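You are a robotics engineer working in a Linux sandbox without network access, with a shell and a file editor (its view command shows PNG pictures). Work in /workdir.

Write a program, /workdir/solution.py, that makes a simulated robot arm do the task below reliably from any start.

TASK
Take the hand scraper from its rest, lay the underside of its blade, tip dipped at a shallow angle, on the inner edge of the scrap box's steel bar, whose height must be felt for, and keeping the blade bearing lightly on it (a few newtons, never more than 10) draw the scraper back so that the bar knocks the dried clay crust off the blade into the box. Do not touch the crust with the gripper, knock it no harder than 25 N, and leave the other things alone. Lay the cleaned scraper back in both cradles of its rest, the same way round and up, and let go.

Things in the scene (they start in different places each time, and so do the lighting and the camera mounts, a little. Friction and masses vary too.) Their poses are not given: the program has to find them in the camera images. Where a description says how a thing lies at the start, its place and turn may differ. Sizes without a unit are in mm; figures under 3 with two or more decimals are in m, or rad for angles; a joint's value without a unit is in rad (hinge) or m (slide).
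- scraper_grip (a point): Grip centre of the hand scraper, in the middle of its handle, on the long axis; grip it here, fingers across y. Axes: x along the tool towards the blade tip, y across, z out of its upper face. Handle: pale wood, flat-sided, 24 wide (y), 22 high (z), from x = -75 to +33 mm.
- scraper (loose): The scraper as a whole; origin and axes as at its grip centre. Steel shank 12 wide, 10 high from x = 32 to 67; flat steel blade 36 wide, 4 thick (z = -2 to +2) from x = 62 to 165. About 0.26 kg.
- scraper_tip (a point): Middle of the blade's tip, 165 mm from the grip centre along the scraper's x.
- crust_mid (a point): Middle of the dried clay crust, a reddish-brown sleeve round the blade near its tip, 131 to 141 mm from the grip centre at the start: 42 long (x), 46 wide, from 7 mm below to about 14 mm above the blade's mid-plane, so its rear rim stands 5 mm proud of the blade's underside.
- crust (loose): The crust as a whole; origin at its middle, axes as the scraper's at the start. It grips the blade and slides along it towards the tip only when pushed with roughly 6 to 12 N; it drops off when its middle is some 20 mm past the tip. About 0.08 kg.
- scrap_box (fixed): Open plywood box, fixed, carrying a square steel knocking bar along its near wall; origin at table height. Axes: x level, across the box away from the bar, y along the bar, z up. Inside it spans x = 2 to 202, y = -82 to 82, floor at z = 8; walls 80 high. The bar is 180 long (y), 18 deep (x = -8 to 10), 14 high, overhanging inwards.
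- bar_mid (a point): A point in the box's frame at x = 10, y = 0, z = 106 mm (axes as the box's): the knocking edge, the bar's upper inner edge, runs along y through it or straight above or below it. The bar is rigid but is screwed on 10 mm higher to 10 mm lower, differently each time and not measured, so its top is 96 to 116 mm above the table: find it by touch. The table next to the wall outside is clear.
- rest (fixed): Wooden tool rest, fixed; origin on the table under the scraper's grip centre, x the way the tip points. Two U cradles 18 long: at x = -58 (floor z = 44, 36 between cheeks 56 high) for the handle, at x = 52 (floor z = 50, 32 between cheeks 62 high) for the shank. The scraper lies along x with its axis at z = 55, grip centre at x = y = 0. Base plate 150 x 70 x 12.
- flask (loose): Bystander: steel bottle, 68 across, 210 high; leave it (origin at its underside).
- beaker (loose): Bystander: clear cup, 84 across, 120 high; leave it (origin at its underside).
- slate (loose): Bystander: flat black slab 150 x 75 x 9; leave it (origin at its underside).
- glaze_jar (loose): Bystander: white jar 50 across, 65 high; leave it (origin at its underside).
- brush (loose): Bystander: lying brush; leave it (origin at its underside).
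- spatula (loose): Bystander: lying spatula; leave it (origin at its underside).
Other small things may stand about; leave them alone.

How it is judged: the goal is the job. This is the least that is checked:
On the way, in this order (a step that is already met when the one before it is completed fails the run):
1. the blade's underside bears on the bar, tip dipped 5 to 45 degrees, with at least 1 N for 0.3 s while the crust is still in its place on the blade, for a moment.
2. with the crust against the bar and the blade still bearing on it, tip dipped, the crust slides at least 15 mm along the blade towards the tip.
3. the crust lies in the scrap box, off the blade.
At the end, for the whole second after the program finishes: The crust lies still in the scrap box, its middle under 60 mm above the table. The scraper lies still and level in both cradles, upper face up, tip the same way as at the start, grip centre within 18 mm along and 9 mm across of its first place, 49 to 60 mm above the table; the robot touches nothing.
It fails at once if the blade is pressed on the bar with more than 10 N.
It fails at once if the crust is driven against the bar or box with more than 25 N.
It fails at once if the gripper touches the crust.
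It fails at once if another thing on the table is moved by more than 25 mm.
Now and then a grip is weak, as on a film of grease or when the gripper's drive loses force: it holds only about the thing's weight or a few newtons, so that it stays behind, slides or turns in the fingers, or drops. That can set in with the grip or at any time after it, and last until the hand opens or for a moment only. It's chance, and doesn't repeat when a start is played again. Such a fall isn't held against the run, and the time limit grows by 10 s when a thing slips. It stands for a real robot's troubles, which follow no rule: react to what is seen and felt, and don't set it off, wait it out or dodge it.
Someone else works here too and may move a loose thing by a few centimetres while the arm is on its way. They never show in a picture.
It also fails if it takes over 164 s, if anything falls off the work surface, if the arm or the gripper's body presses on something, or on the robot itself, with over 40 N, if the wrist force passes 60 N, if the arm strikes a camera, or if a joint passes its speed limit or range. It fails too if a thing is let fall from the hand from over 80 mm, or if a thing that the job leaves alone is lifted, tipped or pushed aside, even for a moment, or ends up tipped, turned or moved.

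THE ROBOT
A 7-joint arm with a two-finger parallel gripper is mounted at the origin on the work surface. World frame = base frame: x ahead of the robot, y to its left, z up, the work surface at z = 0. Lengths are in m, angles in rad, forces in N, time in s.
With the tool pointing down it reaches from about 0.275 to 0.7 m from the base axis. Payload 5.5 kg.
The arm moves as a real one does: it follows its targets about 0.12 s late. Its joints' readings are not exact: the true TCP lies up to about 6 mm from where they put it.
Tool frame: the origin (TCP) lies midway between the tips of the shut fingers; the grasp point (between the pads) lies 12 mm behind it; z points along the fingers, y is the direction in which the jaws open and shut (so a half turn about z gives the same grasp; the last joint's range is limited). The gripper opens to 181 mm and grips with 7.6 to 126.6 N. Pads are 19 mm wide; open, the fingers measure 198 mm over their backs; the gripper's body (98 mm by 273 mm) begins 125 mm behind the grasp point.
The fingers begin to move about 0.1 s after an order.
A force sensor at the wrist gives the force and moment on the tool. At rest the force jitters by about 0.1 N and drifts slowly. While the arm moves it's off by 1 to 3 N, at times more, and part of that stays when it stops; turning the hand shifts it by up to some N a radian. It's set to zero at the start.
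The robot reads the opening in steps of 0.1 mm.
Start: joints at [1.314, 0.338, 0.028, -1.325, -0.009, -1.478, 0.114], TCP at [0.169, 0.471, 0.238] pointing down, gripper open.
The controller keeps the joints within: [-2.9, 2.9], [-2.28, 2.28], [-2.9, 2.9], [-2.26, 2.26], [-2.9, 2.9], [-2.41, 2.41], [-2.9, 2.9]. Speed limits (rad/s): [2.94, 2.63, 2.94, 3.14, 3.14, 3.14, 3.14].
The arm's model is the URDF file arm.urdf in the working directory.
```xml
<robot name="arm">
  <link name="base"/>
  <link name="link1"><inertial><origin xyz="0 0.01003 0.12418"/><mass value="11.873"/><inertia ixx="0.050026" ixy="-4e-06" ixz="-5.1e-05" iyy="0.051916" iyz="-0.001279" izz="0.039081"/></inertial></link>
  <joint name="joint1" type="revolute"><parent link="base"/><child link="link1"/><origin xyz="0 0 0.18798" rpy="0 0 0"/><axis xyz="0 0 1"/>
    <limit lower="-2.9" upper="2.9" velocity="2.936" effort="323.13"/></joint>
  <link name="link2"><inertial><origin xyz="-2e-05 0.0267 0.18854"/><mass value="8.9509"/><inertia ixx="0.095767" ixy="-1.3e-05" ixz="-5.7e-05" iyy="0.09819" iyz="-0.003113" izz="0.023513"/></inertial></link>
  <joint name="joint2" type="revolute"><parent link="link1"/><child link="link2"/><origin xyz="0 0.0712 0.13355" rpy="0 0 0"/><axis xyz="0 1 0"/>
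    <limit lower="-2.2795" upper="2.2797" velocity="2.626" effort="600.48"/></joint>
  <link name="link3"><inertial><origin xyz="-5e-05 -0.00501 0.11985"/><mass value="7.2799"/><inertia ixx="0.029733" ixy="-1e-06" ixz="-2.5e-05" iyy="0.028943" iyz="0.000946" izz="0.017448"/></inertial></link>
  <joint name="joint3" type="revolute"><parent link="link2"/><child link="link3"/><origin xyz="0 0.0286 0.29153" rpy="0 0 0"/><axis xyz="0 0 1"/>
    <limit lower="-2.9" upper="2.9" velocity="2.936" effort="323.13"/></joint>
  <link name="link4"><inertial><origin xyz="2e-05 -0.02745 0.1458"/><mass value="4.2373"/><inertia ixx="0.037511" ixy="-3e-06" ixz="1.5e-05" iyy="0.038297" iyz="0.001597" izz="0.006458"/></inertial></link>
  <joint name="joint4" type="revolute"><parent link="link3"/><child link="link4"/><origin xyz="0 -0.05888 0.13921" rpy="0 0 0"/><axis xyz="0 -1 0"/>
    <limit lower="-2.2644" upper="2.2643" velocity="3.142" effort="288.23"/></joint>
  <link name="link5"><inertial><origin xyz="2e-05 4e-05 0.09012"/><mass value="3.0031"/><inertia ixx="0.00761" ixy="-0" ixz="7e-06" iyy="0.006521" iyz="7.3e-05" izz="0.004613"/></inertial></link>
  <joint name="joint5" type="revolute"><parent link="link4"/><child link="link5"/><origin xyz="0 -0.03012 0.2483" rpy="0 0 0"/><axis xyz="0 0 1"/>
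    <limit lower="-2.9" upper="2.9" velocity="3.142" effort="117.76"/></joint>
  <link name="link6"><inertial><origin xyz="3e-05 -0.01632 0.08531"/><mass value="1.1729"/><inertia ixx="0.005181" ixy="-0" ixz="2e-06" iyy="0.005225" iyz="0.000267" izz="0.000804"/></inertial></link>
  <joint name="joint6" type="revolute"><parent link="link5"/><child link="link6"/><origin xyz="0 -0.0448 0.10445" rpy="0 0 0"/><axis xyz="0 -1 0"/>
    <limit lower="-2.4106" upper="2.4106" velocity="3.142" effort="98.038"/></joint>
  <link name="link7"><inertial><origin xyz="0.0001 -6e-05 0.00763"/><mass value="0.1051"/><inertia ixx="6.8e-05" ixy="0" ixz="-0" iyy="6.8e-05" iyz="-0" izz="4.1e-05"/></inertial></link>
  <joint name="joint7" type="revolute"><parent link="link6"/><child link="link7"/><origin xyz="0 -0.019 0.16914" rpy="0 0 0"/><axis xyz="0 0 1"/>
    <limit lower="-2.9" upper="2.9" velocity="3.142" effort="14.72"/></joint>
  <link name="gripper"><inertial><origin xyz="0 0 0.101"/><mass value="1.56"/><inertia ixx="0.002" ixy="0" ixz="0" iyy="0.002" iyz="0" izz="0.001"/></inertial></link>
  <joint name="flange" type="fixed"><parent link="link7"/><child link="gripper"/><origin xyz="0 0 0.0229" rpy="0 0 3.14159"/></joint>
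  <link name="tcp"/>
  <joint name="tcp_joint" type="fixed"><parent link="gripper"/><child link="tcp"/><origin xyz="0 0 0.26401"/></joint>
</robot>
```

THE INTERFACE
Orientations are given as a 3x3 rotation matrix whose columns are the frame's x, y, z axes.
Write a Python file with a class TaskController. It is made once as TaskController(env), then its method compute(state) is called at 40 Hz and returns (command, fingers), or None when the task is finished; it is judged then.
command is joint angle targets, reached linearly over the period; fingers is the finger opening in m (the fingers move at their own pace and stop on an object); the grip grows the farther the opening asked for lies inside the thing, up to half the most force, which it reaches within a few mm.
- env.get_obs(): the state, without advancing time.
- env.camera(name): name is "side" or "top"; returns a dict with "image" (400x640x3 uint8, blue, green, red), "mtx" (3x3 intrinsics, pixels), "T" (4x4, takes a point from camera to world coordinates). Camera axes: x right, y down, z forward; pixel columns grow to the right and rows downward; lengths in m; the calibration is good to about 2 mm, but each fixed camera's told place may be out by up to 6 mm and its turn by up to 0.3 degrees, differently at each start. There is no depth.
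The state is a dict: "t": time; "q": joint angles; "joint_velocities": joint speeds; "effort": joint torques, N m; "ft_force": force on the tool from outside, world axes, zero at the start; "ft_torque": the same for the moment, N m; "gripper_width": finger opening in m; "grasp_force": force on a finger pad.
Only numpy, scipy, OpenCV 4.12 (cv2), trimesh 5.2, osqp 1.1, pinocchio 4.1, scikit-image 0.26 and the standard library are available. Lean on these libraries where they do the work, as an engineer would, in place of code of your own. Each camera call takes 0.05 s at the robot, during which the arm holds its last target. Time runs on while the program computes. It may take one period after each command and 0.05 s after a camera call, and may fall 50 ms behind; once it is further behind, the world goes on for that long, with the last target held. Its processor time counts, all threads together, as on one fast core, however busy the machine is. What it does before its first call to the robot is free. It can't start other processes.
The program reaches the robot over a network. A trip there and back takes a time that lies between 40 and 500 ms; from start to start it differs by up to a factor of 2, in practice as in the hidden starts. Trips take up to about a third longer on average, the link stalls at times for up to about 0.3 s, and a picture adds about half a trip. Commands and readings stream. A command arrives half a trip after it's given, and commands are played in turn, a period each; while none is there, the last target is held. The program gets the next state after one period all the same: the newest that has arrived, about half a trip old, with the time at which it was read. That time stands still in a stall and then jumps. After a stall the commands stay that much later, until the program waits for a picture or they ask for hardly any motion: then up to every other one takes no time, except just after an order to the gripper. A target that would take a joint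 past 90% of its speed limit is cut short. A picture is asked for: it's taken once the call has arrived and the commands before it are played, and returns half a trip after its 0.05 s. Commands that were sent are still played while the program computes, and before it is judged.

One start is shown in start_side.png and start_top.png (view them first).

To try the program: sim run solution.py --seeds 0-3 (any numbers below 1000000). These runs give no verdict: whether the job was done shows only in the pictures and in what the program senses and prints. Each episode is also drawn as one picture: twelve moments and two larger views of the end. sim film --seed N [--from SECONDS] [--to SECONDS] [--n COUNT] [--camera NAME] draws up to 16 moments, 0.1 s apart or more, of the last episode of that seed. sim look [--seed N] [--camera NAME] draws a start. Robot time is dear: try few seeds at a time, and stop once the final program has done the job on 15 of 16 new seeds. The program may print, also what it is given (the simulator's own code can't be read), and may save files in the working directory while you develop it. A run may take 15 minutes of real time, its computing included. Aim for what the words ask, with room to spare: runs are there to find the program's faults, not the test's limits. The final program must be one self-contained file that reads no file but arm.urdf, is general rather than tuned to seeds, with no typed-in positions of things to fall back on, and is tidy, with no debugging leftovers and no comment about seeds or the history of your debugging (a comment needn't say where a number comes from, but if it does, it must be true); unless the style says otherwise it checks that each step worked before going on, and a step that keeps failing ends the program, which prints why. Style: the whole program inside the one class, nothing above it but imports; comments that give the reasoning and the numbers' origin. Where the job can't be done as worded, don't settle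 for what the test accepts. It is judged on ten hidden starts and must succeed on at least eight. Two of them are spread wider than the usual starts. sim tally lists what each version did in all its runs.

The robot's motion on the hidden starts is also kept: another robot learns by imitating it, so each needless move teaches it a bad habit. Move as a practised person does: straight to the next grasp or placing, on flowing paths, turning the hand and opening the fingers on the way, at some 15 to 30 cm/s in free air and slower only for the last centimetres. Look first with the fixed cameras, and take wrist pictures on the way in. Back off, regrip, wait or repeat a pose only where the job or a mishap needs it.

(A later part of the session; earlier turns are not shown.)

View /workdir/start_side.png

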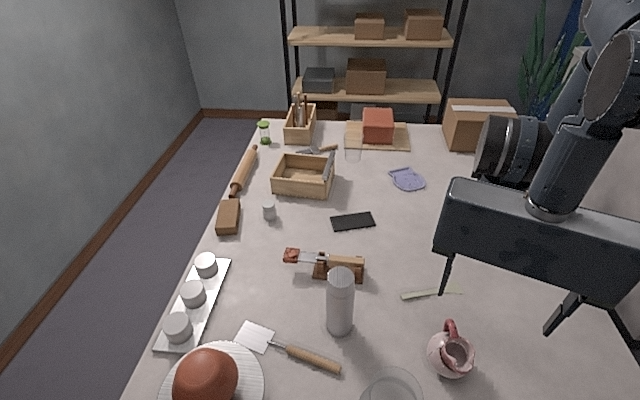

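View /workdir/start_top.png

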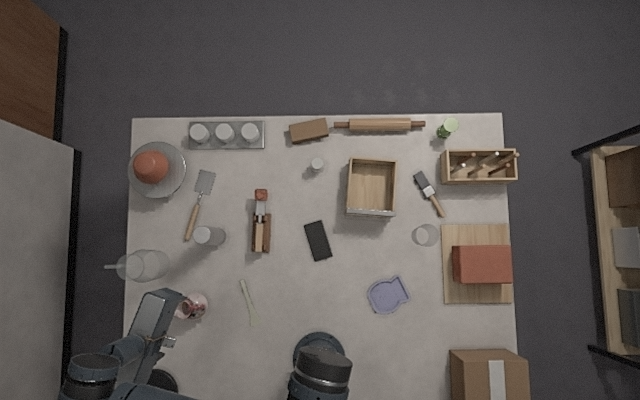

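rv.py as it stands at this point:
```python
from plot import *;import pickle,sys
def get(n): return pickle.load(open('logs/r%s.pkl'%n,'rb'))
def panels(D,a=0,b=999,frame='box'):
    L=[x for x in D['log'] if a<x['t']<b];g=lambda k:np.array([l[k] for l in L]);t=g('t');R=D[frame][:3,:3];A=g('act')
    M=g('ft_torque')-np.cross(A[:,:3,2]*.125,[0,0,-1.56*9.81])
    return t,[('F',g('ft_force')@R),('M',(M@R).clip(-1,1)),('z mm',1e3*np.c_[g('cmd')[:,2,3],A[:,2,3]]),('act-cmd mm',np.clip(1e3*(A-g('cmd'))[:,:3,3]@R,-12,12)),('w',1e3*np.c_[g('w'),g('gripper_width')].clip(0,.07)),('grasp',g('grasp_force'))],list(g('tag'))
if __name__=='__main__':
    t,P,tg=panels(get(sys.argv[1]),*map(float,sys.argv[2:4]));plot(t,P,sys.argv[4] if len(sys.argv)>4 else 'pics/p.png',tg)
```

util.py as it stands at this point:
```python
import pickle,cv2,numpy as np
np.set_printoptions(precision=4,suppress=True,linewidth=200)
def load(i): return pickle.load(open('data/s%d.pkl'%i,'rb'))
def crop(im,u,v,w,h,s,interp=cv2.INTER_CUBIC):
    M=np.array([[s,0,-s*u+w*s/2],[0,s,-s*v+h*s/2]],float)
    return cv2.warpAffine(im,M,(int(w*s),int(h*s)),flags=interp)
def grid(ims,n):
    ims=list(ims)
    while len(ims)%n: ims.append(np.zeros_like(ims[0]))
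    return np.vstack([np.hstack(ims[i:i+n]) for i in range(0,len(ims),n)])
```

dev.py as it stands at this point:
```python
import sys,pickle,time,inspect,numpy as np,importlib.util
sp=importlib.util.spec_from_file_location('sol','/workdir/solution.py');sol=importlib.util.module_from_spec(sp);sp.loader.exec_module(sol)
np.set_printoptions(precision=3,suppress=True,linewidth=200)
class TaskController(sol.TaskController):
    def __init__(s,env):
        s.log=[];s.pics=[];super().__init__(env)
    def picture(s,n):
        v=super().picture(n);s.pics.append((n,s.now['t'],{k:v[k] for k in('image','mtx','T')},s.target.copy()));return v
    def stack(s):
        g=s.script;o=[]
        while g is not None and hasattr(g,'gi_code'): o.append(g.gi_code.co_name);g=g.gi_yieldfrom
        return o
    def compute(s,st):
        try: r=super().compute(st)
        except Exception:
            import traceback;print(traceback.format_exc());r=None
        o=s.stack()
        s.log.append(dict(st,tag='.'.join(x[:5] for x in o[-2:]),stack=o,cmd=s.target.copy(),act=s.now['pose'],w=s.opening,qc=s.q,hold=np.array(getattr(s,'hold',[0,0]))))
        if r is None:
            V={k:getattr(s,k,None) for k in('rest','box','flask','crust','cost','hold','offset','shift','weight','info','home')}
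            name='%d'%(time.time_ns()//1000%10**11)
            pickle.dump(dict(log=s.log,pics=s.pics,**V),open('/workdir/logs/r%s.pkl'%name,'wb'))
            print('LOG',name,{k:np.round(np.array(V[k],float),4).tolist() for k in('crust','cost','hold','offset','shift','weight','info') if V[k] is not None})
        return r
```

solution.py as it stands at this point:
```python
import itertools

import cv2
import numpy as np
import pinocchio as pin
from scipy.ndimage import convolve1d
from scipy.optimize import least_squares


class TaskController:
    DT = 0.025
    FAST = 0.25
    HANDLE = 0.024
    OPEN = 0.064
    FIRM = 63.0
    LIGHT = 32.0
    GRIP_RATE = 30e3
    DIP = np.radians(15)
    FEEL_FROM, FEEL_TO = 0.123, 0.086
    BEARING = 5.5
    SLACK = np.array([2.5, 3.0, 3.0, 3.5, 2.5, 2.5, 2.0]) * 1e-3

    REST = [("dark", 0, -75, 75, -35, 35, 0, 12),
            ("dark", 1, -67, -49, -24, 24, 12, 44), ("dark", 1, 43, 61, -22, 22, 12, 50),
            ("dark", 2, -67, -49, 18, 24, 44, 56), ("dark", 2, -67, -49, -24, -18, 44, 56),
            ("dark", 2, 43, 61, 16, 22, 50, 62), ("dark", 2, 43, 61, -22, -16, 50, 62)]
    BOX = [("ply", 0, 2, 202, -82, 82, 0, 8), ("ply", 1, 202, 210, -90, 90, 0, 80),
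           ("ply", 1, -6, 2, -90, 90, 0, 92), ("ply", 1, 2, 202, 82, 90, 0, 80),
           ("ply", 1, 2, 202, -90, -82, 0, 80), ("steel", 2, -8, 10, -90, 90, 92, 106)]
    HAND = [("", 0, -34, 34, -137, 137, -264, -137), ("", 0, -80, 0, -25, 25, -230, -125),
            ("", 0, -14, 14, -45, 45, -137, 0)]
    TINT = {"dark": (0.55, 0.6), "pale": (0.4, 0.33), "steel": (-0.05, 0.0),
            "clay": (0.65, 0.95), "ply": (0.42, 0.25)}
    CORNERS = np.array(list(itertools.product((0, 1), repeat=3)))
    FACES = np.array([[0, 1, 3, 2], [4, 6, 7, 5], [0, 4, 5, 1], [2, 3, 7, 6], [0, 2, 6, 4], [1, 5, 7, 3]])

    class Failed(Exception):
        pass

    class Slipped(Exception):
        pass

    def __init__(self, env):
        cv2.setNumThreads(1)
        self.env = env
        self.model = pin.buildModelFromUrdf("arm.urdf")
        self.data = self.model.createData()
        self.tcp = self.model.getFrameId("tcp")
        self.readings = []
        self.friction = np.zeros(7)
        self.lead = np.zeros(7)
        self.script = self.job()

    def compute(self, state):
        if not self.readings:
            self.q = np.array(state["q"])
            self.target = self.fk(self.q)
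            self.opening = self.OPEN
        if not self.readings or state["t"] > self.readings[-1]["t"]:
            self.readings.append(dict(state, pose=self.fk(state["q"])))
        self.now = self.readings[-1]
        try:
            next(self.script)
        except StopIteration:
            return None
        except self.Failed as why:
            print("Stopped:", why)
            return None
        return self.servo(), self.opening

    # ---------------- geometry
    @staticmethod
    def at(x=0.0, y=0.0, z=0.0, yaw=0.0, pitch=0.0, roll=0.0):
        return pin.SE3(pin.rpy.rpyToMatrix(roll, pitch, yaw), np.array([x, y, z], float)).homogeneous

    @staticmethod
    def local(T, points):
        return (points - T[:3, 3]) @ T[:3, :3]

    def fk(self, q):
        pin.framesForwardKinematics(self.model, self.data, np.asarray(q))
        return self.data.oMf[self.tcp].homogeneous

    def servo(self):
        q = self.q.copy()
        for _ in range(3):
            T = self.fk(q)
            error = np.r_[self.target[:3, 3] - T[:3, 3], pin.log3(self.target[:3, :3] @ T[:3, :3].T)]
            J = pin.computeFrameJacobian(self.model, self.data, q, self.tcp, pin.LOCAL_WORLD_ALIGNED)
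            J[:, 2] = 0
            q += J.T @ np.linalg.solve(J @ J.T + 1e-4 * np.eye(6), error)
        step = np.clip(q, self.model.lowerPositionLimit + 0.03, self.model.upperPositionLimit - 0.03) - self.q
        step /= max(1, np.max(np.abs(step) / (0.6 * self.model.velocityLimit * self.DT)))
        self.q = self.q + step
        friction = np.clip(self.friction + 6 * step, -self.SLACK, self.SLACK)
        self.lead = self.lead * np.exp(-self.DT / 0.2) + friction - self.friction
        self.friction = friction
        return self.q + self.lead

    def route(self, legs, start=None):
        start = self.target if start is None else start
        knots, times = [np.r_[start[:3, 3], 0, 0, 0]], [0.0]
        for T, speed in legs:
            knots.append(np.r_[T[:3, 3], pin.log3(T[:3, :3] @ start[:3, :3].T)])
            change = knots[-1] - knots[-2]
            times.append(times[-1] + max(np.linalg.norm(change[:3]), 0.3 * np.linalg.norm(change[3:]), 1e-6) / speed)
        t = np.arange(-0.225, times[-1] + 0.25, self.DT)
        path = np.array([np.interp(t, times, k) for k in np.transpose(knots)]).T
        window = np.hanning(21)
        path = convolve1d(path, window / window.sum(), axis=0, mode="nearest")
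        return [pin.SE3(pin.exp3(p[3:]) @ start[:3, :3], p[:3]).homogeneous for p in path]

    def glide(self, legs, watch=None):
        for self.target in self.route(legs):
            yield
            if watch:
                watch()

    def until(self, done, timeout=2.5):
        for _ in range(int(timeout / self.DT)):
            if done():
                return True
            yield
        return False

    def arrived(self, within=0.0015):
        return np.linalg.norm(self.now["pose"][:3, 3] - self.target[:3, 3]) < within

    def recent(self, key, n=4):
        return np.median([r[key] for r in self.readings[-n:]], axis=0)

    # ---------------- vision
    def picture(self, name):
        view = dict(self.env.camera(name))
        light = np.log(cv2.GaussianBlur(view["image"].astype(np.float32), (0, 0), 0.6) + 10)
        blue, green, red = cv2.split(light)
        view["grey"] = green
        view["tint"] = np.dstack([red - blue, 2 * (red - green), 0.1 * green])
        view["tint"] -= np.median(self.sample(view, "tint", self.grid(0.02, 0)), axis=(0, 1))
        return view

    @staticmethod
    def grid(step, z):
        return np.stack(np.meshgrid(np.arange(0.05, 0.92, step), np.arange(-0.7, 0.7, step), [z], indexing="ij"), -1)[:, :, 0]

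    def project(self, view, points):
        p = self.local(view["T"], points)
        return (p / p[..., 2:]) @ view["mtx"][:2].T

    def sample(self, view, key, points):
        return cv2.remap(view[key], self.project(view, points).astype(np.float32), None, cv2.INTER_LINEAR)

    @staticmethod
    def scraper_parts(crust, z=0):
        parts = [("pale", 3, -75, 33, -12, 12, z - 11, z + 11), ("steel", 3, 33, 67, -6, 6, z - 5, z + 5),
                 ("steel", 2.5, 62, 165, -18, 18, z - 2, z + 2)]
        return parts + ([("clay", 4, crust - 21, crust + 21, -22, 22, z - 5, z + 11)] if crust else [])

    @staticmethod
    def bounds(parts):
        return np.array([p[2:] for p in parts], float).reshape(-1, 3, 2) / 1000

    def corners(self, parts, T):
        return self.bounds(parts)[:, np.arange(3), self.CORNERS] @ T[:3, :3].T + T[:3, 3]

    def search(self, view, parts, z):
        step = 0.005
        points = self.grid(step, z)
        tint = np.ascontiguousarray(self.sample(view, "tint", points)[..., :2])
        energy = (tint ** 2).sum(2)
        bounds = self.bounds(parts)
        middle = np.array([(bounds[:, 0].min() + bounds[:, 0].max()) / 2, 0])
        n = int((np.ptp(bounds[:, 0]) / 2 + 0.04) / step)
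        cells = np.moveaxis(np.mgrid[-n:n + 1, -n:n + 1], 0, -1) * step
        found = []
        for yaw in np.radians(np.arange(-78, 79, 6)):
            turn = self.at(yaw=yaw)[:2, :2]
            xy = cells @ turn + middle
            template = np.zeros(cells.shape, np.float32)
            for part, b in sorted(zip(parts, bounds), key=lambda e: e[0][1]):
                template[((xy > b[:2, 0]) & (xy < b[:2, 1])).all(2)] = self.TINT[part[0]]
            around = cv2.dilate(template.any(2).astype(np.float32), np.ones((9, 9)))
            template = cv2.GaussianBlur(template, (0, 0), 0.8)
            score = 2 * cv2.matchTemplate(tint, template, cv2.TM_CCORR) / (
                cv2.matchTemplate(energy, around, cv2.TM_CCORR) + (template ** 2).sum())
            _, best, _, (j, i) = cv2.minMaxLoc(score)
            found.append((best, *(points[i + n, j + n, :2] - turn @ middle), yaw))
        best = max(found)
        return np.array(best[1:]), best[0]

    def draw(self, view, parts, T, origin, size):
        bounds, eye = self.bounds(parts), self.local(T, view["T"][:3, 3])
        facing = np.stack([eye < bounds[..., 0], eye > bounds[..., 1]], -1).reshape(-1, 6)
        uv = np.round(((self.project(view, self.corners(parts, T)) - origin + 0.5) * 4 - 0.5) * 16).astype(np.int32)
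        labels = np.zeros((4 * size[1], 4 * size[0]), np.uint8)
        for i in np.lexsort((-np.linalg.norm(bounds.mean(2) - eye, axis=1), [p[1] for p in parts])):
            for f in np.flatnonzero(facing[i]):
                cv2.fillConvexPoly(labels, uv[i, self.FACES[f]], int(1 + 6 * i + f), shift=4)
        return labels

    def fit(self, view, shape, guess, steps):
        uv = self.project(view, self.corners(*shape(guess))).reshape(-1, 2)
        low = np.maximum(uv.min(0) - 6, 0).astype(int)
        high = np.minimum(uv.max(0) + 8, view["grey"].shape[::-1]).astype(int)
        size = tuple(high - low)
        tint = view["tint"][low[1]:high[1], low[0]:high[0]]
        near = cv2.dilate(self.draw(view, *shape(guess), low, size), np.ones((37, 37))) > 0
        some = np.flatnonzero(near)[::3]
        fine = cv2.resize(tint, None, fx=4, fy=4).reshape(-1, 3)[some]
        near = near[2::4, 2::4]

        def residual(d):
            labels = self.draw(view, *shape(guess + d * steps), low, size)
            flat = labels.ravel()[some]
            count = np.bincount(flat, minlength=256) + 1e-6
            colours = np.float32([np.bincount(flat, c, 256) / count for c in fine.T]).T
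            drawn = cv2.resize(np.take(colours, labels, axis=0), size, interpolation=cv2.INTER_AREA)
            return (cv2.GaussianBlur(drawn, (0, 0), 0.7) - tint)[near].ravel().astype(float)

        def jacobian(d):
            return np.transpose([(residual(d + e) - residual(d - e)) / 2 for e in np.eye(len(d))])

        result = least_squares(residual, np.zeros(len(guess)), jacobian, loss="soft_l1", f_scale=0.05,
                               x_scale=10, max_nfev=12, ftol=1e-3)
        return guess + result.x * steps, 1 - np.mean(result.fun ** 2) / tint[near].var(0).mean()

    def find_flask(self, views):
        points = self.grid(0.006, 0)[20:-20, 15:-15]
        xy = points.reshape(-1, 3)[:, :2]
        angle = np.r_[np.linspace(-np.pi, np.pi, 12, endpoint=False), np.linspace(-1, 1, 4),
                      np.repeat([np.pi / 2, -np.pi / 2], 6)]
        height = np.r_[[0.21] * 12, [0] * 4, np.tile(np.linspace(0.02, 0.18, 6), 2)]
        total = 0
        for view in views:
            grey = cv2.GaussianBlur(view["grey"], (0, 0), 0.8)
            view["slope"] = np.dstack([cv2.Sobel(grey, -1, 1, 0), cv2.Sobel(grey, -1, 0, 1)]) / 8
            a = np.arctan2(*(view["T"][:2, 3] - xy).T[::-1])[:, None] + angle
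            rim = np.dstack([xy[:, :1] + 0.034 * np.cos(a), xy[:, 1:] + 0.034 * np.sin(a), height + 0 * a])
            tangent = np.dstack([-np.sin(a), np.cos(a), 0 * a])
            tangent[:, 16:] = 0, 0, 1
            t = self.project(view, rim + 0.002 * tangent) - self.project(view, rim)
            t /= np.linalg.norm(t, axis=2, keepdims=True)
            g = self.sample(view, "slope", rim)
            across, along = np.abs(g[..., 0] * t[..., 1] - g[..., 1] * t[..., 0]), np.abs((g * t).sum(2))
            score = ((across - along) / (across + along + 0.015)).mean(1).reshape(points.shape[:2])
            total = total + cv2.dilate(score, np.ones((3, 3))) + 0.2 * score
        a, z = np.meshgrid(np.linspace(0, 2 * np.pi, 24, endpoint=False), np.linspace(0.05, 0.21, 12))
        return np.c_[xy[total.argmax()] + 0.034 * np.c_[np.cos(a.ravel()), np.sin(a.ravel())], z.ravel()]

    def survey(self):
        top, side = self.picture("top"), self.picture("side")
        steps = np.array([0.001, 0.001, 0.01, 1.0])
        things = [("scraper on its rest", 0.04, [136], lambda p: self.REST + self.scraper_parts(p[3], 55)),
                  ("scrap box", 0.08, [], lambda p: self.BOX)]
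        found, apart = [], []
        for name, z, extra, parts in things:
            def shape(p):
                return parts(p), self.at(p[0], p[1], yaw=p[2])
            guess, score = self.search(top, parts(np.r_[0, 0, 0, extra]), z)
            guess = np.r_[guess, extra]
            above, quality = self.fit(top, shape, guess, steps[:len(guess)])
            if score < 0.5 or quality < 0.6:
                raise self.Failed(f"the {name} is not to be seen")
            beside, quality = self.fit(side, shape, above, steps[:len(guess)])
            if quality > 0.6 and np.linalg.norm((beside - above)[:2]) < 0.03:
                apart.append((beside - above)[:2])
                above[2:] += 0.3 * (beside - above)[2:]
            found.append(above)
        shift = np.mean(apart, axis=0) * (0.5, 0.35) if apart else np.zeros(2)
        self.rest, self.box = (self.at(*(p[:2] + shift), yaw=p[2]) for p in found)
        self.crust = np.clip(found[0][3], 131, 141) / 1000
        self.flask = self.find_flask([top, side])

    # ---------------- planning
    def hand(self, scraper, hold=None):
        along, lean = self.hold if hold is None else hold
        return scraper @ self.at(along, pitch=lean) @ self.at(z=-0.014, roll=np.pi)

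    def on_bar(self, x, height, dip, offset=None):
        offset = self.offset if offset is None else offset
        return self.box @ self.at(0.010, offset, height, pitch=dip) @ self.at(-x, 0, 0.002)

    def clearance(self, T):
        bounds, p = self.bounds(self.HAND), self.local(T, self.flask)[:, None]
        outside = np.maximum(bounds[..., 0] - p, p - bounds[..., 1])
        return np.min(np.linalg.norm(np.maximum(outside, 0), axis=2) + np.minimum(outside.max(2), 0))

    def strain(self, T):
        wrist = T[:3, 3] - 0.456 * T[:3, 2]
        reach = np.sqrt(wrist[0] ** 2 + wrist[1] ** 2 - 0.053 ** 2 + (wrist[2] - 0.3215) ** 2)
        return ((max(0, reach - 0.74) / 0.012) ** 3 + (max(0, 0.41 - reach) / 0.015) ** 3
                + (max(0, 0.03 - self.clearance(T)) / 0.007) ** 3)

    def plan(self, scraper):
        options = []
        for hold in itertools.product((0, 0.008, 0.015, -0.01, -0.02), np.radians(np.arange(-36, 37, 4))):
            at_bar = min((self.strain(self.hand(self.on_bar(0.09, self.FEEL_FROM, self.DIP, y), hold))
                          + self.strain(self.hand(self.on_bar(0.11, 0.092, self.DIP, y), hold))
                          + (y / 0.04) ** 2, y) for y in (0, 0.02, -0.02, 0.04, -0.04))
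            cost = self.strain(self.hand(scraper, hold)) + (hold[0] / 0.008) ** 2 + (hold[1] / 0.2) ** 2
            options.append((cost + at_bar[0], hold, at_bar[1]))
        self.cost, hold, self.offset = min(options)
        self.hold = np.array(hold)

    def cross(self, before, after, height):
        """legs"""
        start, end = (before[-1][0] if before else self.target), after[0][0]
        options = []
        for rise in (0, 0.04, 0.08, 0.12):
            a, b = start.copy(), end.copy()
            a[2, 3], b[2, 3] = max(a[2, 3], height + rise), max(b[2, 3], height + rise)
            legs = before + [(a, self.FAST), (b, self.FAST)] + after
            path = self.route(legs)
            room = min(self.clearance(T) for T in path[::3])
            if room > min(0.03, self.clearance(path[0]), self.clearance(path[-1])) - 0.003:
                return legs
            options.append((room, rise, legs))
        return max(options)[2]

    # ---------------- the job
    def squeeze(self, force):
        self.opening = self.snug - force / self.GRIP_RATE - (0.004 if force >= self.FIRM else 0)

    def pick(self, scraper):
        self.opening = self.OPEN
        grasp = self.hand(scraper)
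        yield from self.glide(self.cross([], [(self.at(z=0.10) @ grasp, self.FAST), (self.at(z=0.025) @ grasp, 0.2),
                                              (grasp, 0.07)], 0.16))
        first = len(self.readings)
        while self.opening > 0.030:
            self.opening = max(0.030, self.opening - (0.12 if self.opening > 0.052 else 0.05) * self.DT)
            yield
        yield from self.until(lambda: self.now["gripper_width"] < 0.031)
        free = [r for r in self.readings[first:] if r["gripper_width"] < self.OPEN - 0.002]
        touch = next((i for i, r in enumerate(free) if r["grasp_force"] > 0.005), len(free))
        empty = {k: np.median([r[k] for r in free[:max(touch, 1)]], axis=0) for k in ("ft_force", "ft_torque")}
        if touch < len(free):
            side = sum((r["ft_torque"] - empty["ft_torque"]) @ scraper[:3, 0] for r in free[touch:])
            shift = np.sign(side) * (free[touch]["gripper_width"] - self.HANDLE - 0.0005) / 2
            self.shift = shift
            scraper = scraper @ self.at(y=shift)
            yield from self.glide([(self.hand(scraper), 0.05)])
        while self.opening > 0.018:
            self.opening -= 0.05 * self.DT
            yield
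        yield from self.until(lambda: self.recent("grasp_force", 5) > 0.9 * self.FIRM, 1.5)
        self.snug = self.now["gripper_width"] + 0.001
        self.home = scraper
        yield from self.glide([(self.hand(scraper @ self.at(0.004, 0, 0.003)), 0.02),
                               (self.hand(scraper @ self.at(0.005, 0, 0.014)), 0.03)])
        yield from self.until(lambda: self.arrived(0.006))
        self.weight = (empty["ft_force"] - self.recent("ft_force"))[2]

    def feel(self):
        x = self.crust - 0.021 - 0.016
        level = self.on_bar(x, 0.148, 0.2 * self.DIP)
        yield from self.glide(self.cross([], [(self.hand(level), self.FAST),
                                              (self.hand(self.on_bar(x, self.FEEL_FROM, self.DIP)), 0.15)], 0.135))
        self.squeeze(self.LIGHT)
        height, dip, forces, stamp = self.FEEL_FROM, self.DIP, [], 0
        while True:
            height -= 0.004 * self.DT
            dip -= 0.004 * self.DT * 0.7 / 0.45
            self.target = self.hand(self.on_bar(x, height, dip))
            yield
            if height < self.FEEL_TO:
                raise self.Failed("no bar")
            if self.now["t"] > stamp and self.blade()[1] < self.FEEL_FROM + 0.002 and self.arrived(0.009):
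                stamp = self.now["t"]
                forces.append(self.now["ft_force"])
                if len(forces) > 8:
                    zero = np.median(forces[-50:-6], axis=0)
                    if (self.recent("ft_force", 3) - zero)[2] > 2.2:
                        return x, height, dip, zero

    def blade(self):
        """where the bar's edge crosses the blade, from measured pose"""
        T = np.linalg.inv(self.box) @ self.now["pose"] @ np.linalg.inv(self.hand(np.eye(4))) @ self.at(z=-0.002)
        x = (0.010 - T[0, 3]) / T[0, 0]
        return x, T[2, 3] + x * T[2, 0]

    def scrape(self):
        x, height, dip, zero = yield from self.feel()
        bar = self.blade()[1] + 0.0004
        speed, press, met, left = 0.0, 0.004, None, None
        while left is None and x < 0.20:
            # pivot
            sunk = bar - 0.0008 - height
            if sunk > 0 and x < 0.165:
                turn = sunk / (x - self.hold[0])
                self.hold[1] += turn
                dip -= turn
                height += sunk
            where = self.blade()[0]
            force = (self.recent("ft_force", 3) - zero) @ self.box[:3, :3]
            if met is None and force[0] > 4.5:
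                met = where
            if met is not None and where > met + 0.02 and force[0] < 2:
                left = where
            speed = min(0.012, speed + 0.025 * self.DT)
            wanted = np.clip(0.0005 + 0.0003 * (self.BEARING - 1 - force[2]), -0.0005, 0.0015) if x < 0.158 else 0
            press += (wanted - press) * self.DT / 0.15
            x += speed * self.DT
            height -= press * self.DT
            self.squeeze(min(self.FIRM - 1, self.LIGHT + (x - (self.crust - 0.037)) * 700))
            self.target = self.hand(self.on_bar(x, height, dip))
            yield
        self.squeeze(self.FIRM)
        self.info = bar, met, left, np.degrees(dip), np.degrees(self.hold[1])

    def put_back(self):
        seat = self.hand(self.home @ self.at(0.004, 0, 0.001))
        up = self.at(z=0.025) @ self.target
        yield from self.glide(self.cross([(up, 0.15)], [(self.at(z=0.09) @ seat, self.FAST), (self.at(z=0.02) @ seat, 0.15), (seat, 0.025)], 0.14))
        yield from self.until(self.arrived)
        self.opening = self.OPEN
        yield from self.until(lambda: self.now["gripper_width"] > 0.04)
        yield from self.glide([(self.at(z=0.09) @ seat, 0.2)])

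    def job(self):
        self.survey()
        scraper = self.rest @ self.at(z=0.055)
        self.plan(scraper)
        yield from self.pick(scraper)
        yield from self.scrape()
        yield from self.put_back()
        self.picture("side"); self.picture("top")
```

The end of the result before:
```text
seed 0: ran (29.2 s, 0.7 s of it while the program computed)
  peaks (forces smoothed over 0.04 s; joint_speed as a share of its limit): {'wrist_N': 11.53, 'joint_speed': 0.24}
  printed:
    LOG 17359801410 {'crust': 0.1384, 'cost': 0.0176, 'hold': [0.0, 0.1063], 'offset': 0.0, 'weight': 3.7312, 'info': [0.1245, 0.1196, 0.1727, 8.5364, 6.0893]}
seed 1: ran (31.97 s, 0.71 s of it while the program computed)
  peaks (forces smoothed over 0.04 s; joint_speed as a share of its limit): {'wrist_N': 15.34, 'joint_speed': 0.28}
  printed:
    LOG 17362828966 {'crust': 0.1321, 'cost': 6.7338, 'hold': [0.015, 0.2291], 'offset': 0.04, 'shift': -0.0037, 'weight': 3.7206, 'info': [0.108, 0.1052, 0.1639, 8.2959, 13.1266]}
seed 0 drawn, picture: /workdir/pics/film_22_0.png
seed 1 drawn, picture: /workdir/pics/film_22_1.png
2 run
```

```bash
cd /workdir; python rv.py 17359801410 4 99 pics/p.png; python rv.py 17362828966 4 99 pics/p2.png
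```

View /workdir/pics/p.png

View /workdir/pics/p2.png

View /workdir/pics/film_22_1.png

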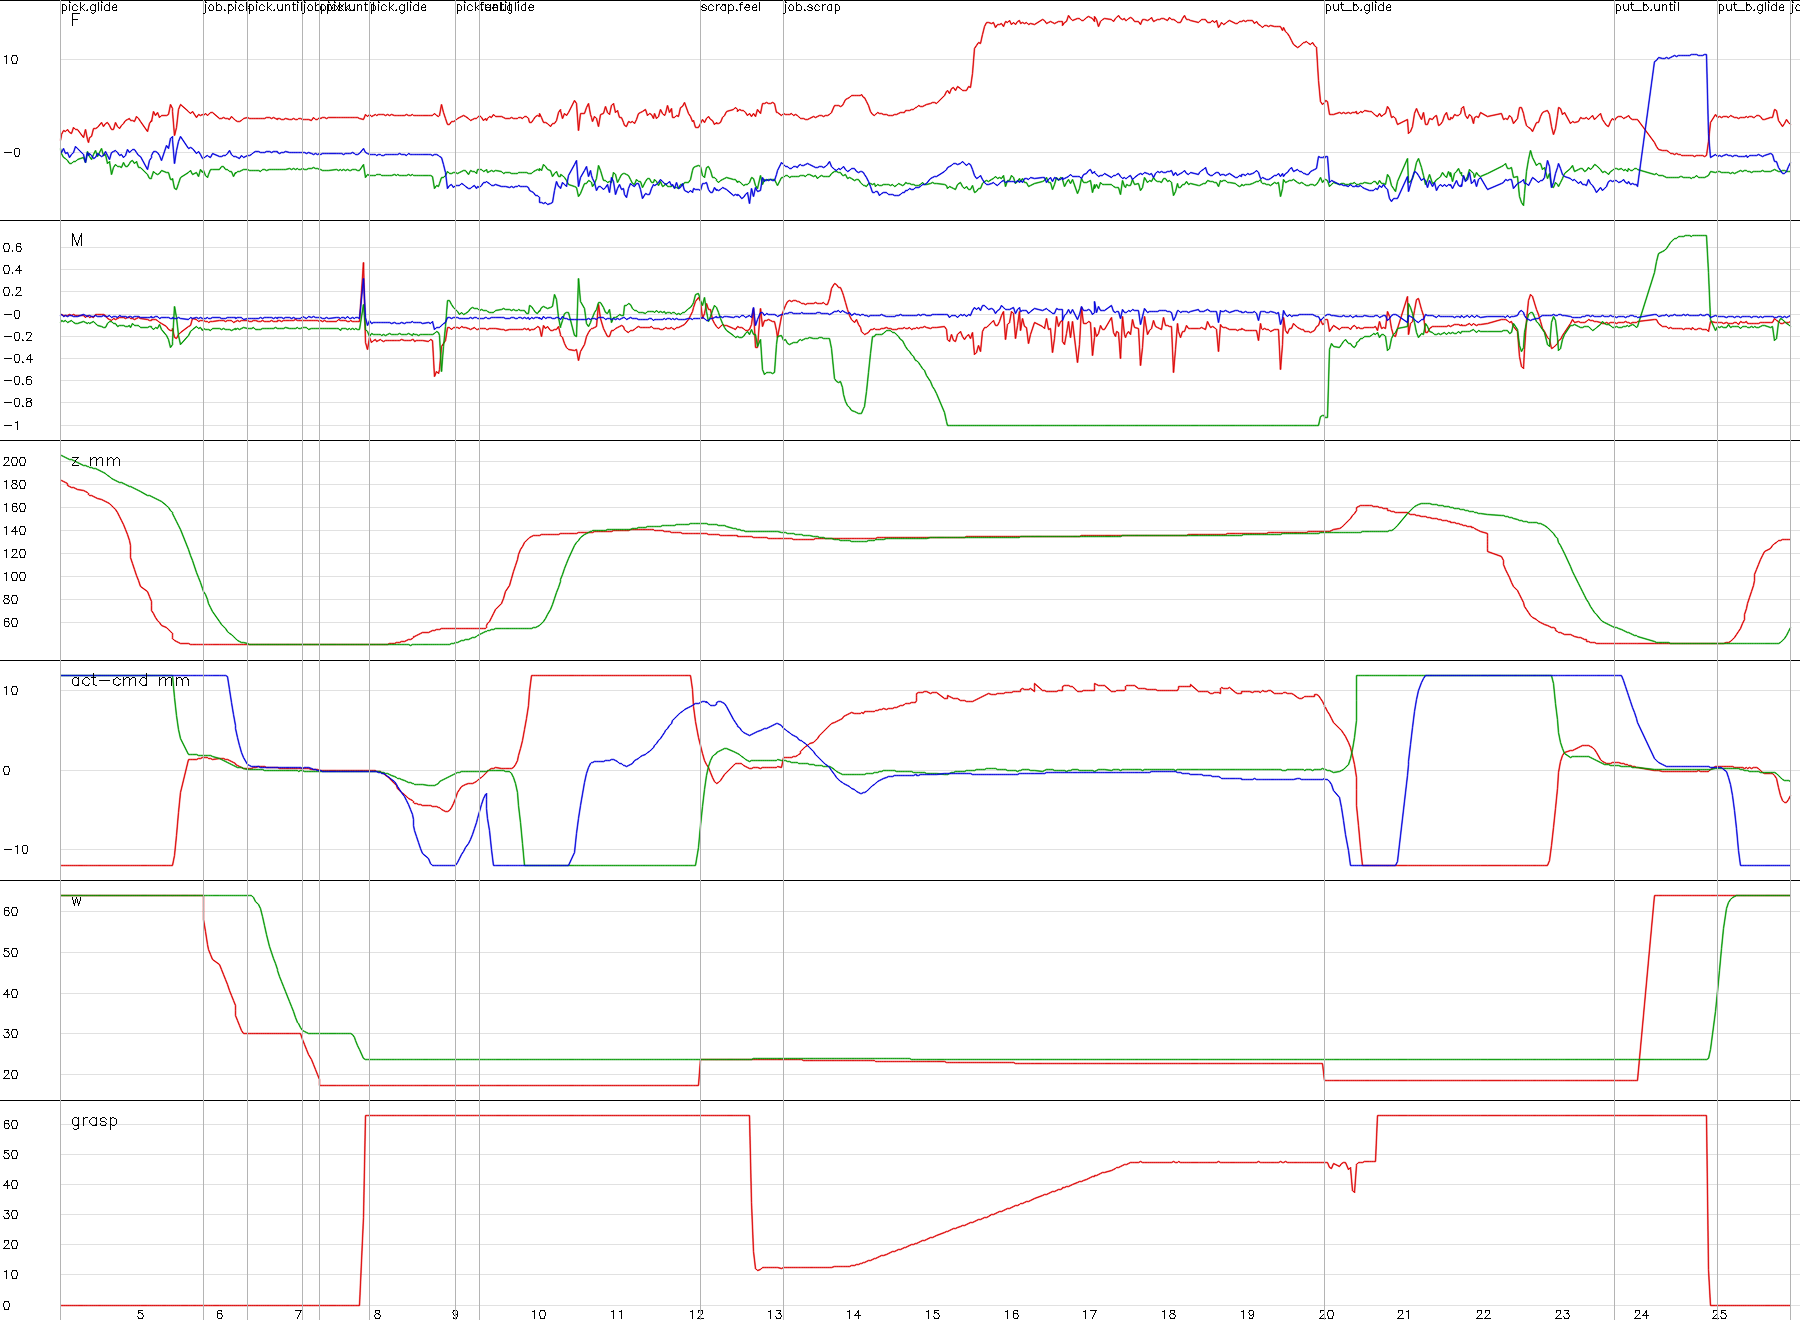

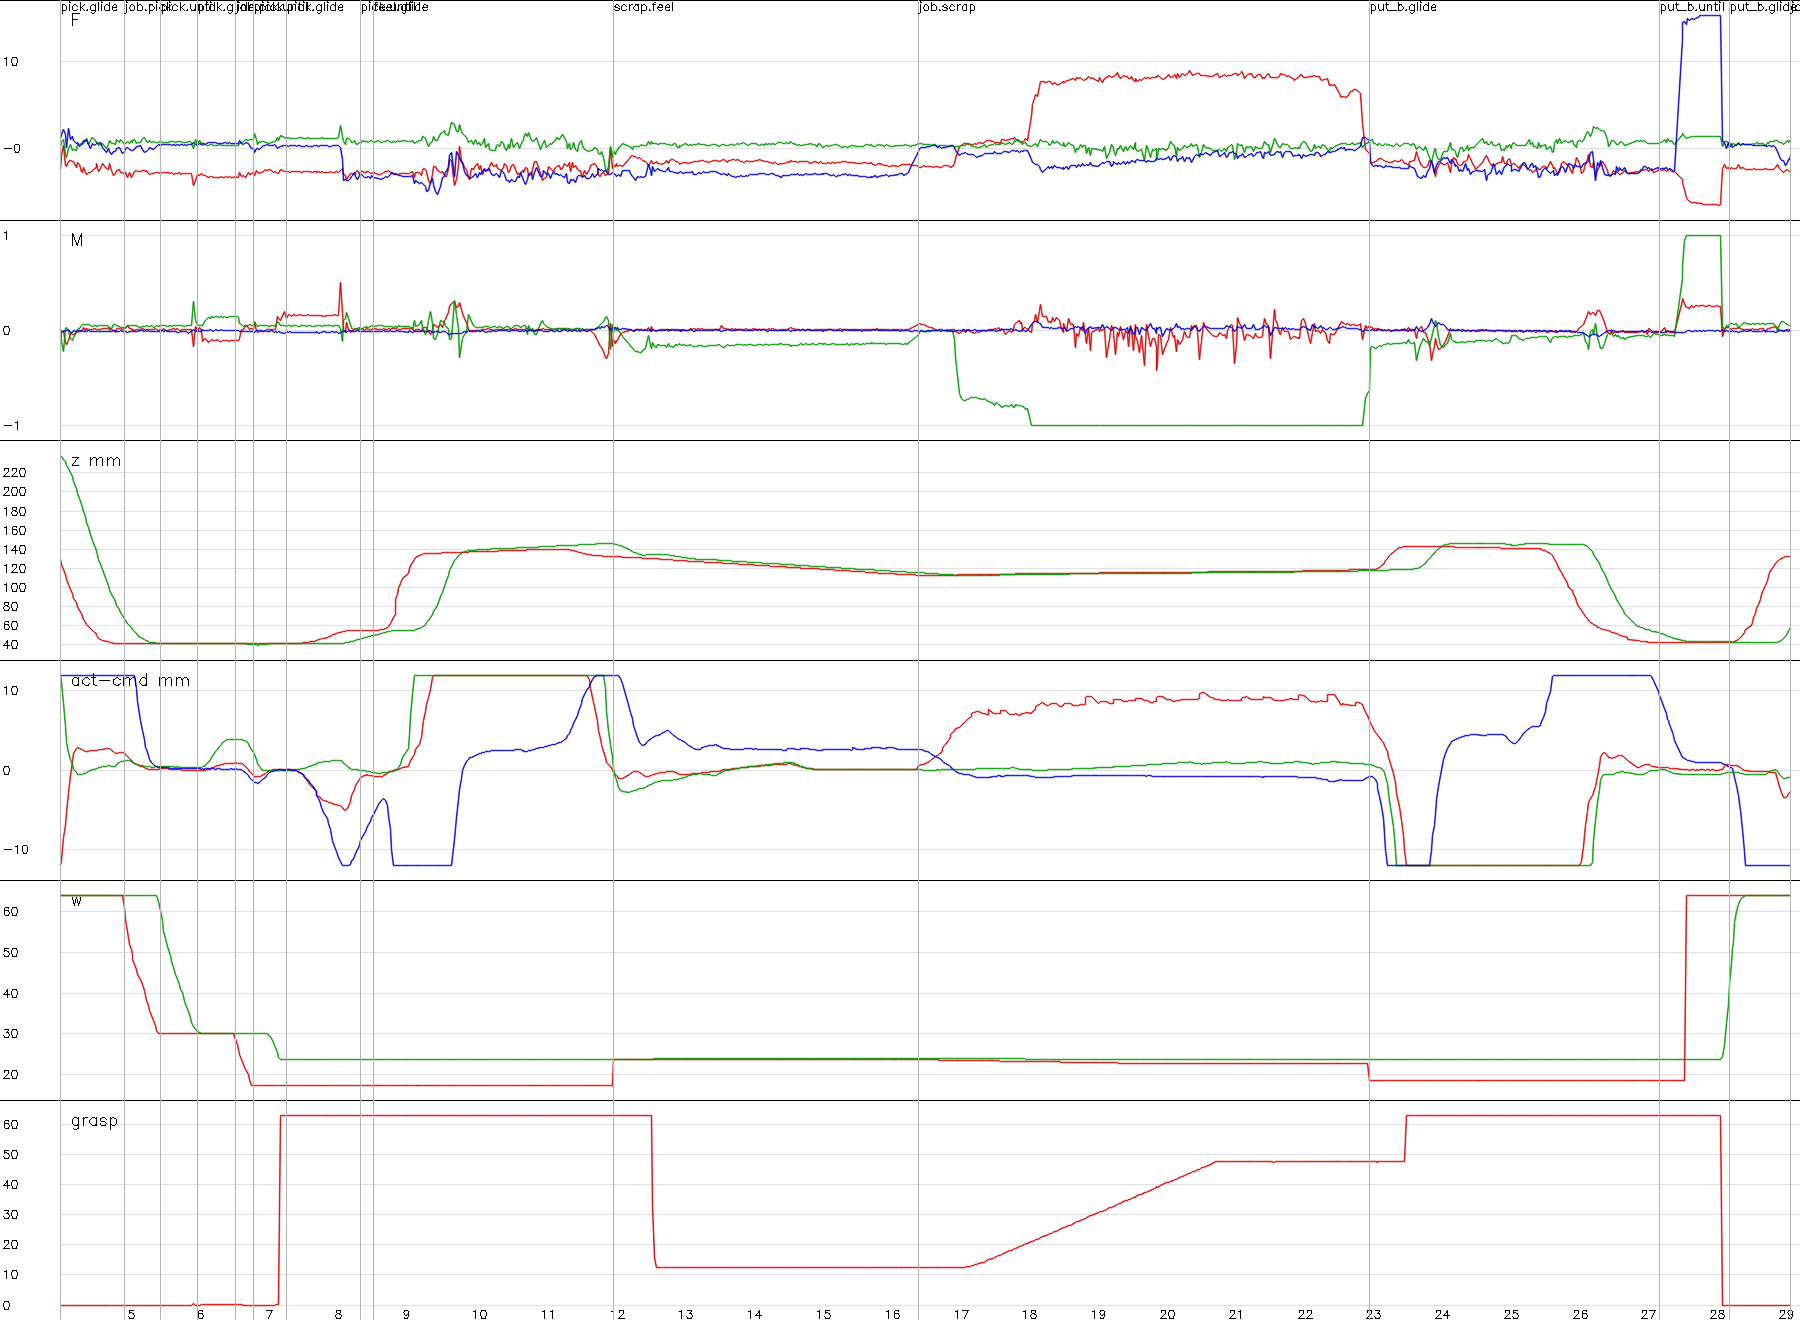

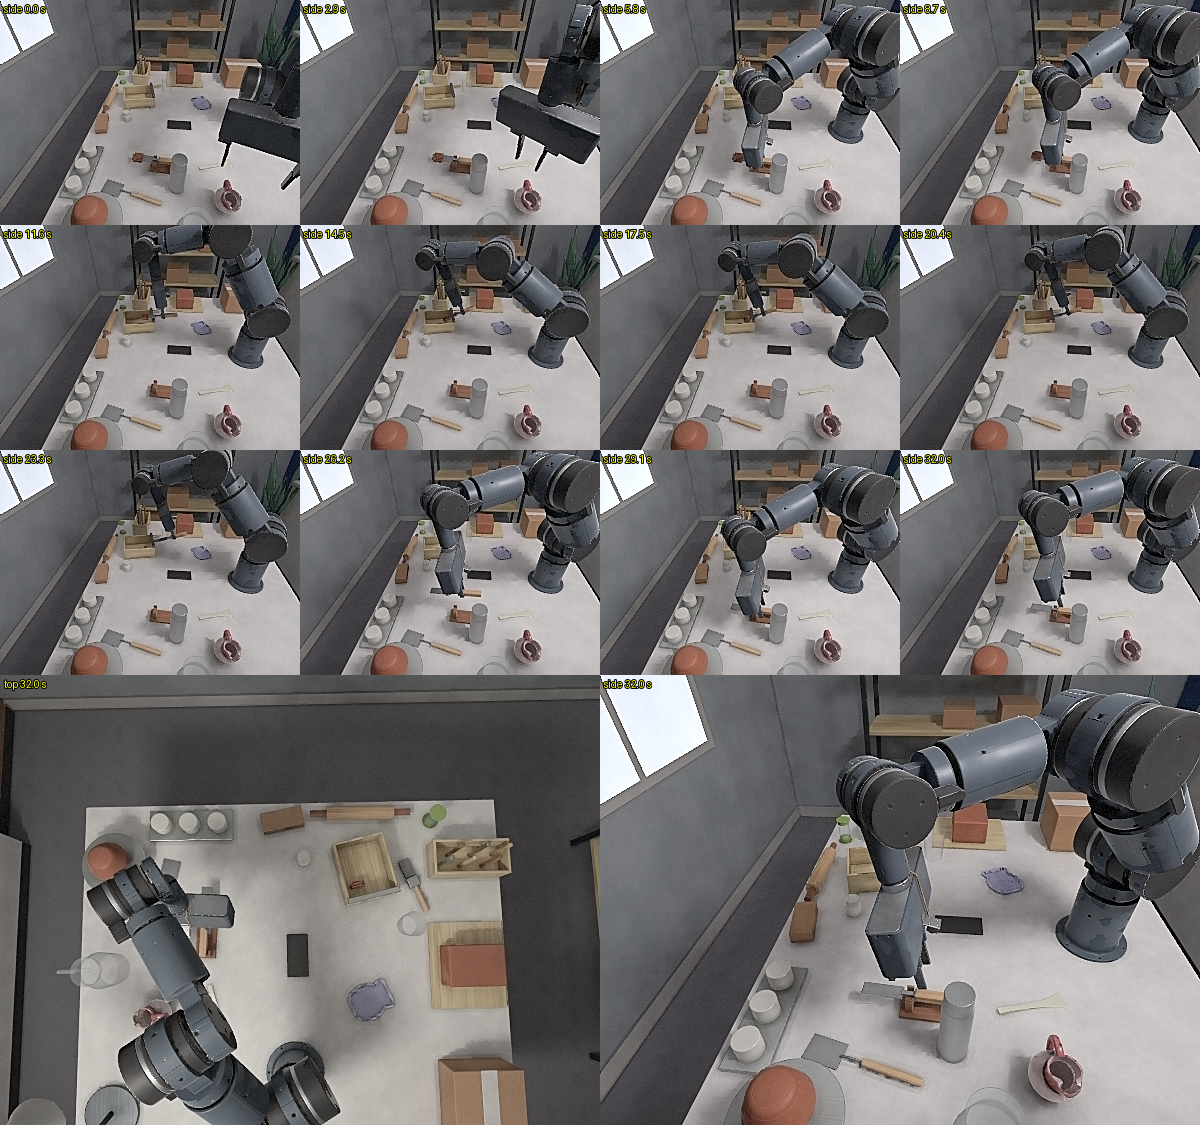

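```bash
cd /workdir; python - <<'E'
s=open('solution.py').read()
s=s.replace("GRIP_RATE = 30e3","GRIP_RATE = 35e3").replace("BEARING = 5.5","BEARING = 4.5")
s=s.replace('''self.snug = self.now["gripper_width"] + 0.001\n''','''self.snug = self.now["gripper_width"] + 0.0003\n''')
s=s.replace('''        self.squeeze(self.LIGHT)
        height, dip''','''        self.snug = self.recent("gripper_width", 9) + 0.0003
        self.squeeze(self.LIGHT)
        height, dip''')
s=s.replace("zero) @ self.box[:3, :3]","zero) @ self.on_bar(x, height, dip)[:3, :3]")
s=s.replace("force[0] > 4.5","force[0] - 0.8 * force[2] > 3.5").replace("force[0] < 2:","force[0] - 0.8 * force[2] < 2:")
s=s.replace("0.0005 + 0.0003 * (self.BEARING - 1 - force[2])","0.0004 + 0.0003 * (self.BEARING - force[2])").replace("* 700))","* 600))")
open('solution.py','w').write(s)
E
cat > sv.py <<'E'
from rv import *
def scr(n):
    D=get(n);L=[x for x in D['log'] if 'scrape' in x['stack'] and 'glide' not in x['stack']];g=lambda k:np.array([l[k] for l in L]);t=g('t')
    A=g('act');lean=g('hold')[:,1]
    xs=np.cos(lean)[:,None]*A[:,:3,0]-np.sin(lean)[:,None]*A[:,:3,2];zs=-np.sin(lean)[:,None]*A[:,:3,0]-np.cos(lean)[:,None]*A[:,:3,2]
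    k=sum('feel' in x['stack'] for x in L);F=g('ft_force');F=F-np.median(F[max(k-40,0):k-10],0)
    return t,np.c_[(F*xs).sum(1),(F*A[:,:3,1]).sum(1),(F*zs).sum(1),g('grasp_force')/10],k
if __name__=='__main__':
    ims=[]
    for n in sys.argv[1:]:
        t,Y,k=scr(n);plot(t,[(n,np.c_[Y,0*t,].clip(-2,16))],'pics/t.png',['feel']*k+['draw']*(len(t)-k),W=950,H=300);ims.append(cv2.imread('pics/t.png'))
    from util import grid
    cv2.imwrite('pics/p.png',grid(ims,2))
E
sim run dev.py --seeds 0-5 | tee out.txt | grep -v drawn; python sv.py $(grep -o 'LOG [0-9]*' out.txt | cut -c5-)
```

View /workdir/pics/p.png

```text
seed 0: ran (31.64 s, 0.7 s of it while the program computed)
  peaks (forces smoothed over 0.04 s; joint_speed as a share of its limit): {'wrist_N': 10.47, 'joint_speed': 0.24}
  printed:
    LOG 17439296354 {'crust': 0.1384, 'cost': 0.0176, 'hold': [0.0, 0.0406], 'offset': 0.0, 'weight': 3.7312, 'info': [0.1129, 0.1228, 0.1738, 11.4946, 2.3289]}
seed 1: ran (33.69 s, 0.49 s of it while the program computed)
  peaks (forces smoothed over 0.04 s; joint_speed as a share of its limit): {'wrist_N': 34.93, 'joint_speed': 0.28}
  printed:
    LOG 17441494100 {'crust': 0.1321, 'cost': 6.7338, 'hold': [0.015, 0.1876], 'offset': 0.04, 'shift': -0.0038, 'weight': 3.6872, 'info': [0.1087, 0.1077, 0.1631, 10.7075, 10.7506]}
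seed 2: ran (34.33 s, 0.58 s of it while the program computed)
  peaks (forces smoothed over 0.04 s; joint_speed as a share of its limit): {'wrist_N': 10.75, 'joint_speed': 0.26}
  printed:
    LOG 17442719544 {'crust': 0.135, 'cost': 0.25, 'hold': [0.0, 0.051], 'offset': -0.02, 'weight': 3.996, 'info': [0.1065, 0.1188, 0.1718, 10.3316, 2.9215]}
seed 3: ran (34.84 s, 0.37 s of it while the program computed)
  peaks (forces smoothed over 0.04 s; joint_speed as a share of its limit): {'wrist_N': 11.99, 'joint_speed': 0.28}
  printed:
    LOG 17441310465 {'crust': 0.1396, 'cost': 2.5518, 'hold': [0.0, 0.2603], 'offset': 0.02, 'shift': 0.0072, 'weight': 3.9308, 'info': [0.0982, 0.1132, 0.1635, 9.5089, 14.9153]}
seed 4: ran (31.19 s, 0.74 s of it while the program computed)
  peaks (forces smoothed over 0.04 s; joint_speed as a share of its limit): {'wrist_N': 11.55, 'joint_speed': 0.22}
  printed:
    LOG 17465928072 {'crust': 0.1396, 'cost': 0.0, 'hold': [0.0, 0.0386], 'offset': 0.0, 'weight': 3.3127, 'info': [0.109, 0.1235, 0.1712, 11.2811, 2.2126]}
seed 5: ran (30.55 s, 0.92 s of it while the program computed)
  peaks (forces smoothed over 0.04 s; joint_speed as a share of its limit): {'wrist_N': 20.54, 'joint_speed': 0.35}
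  printed:
    LOG 17465782020 {'crust': 0.139, 'cost': 52.8807, 'hold': [0.015, 0.2069], 'offset': 0.04, 'weight': 3.1385, 'info': [0.116, 0.1128, 0.1608, 10.2087, 11.8554]}
6 run
```

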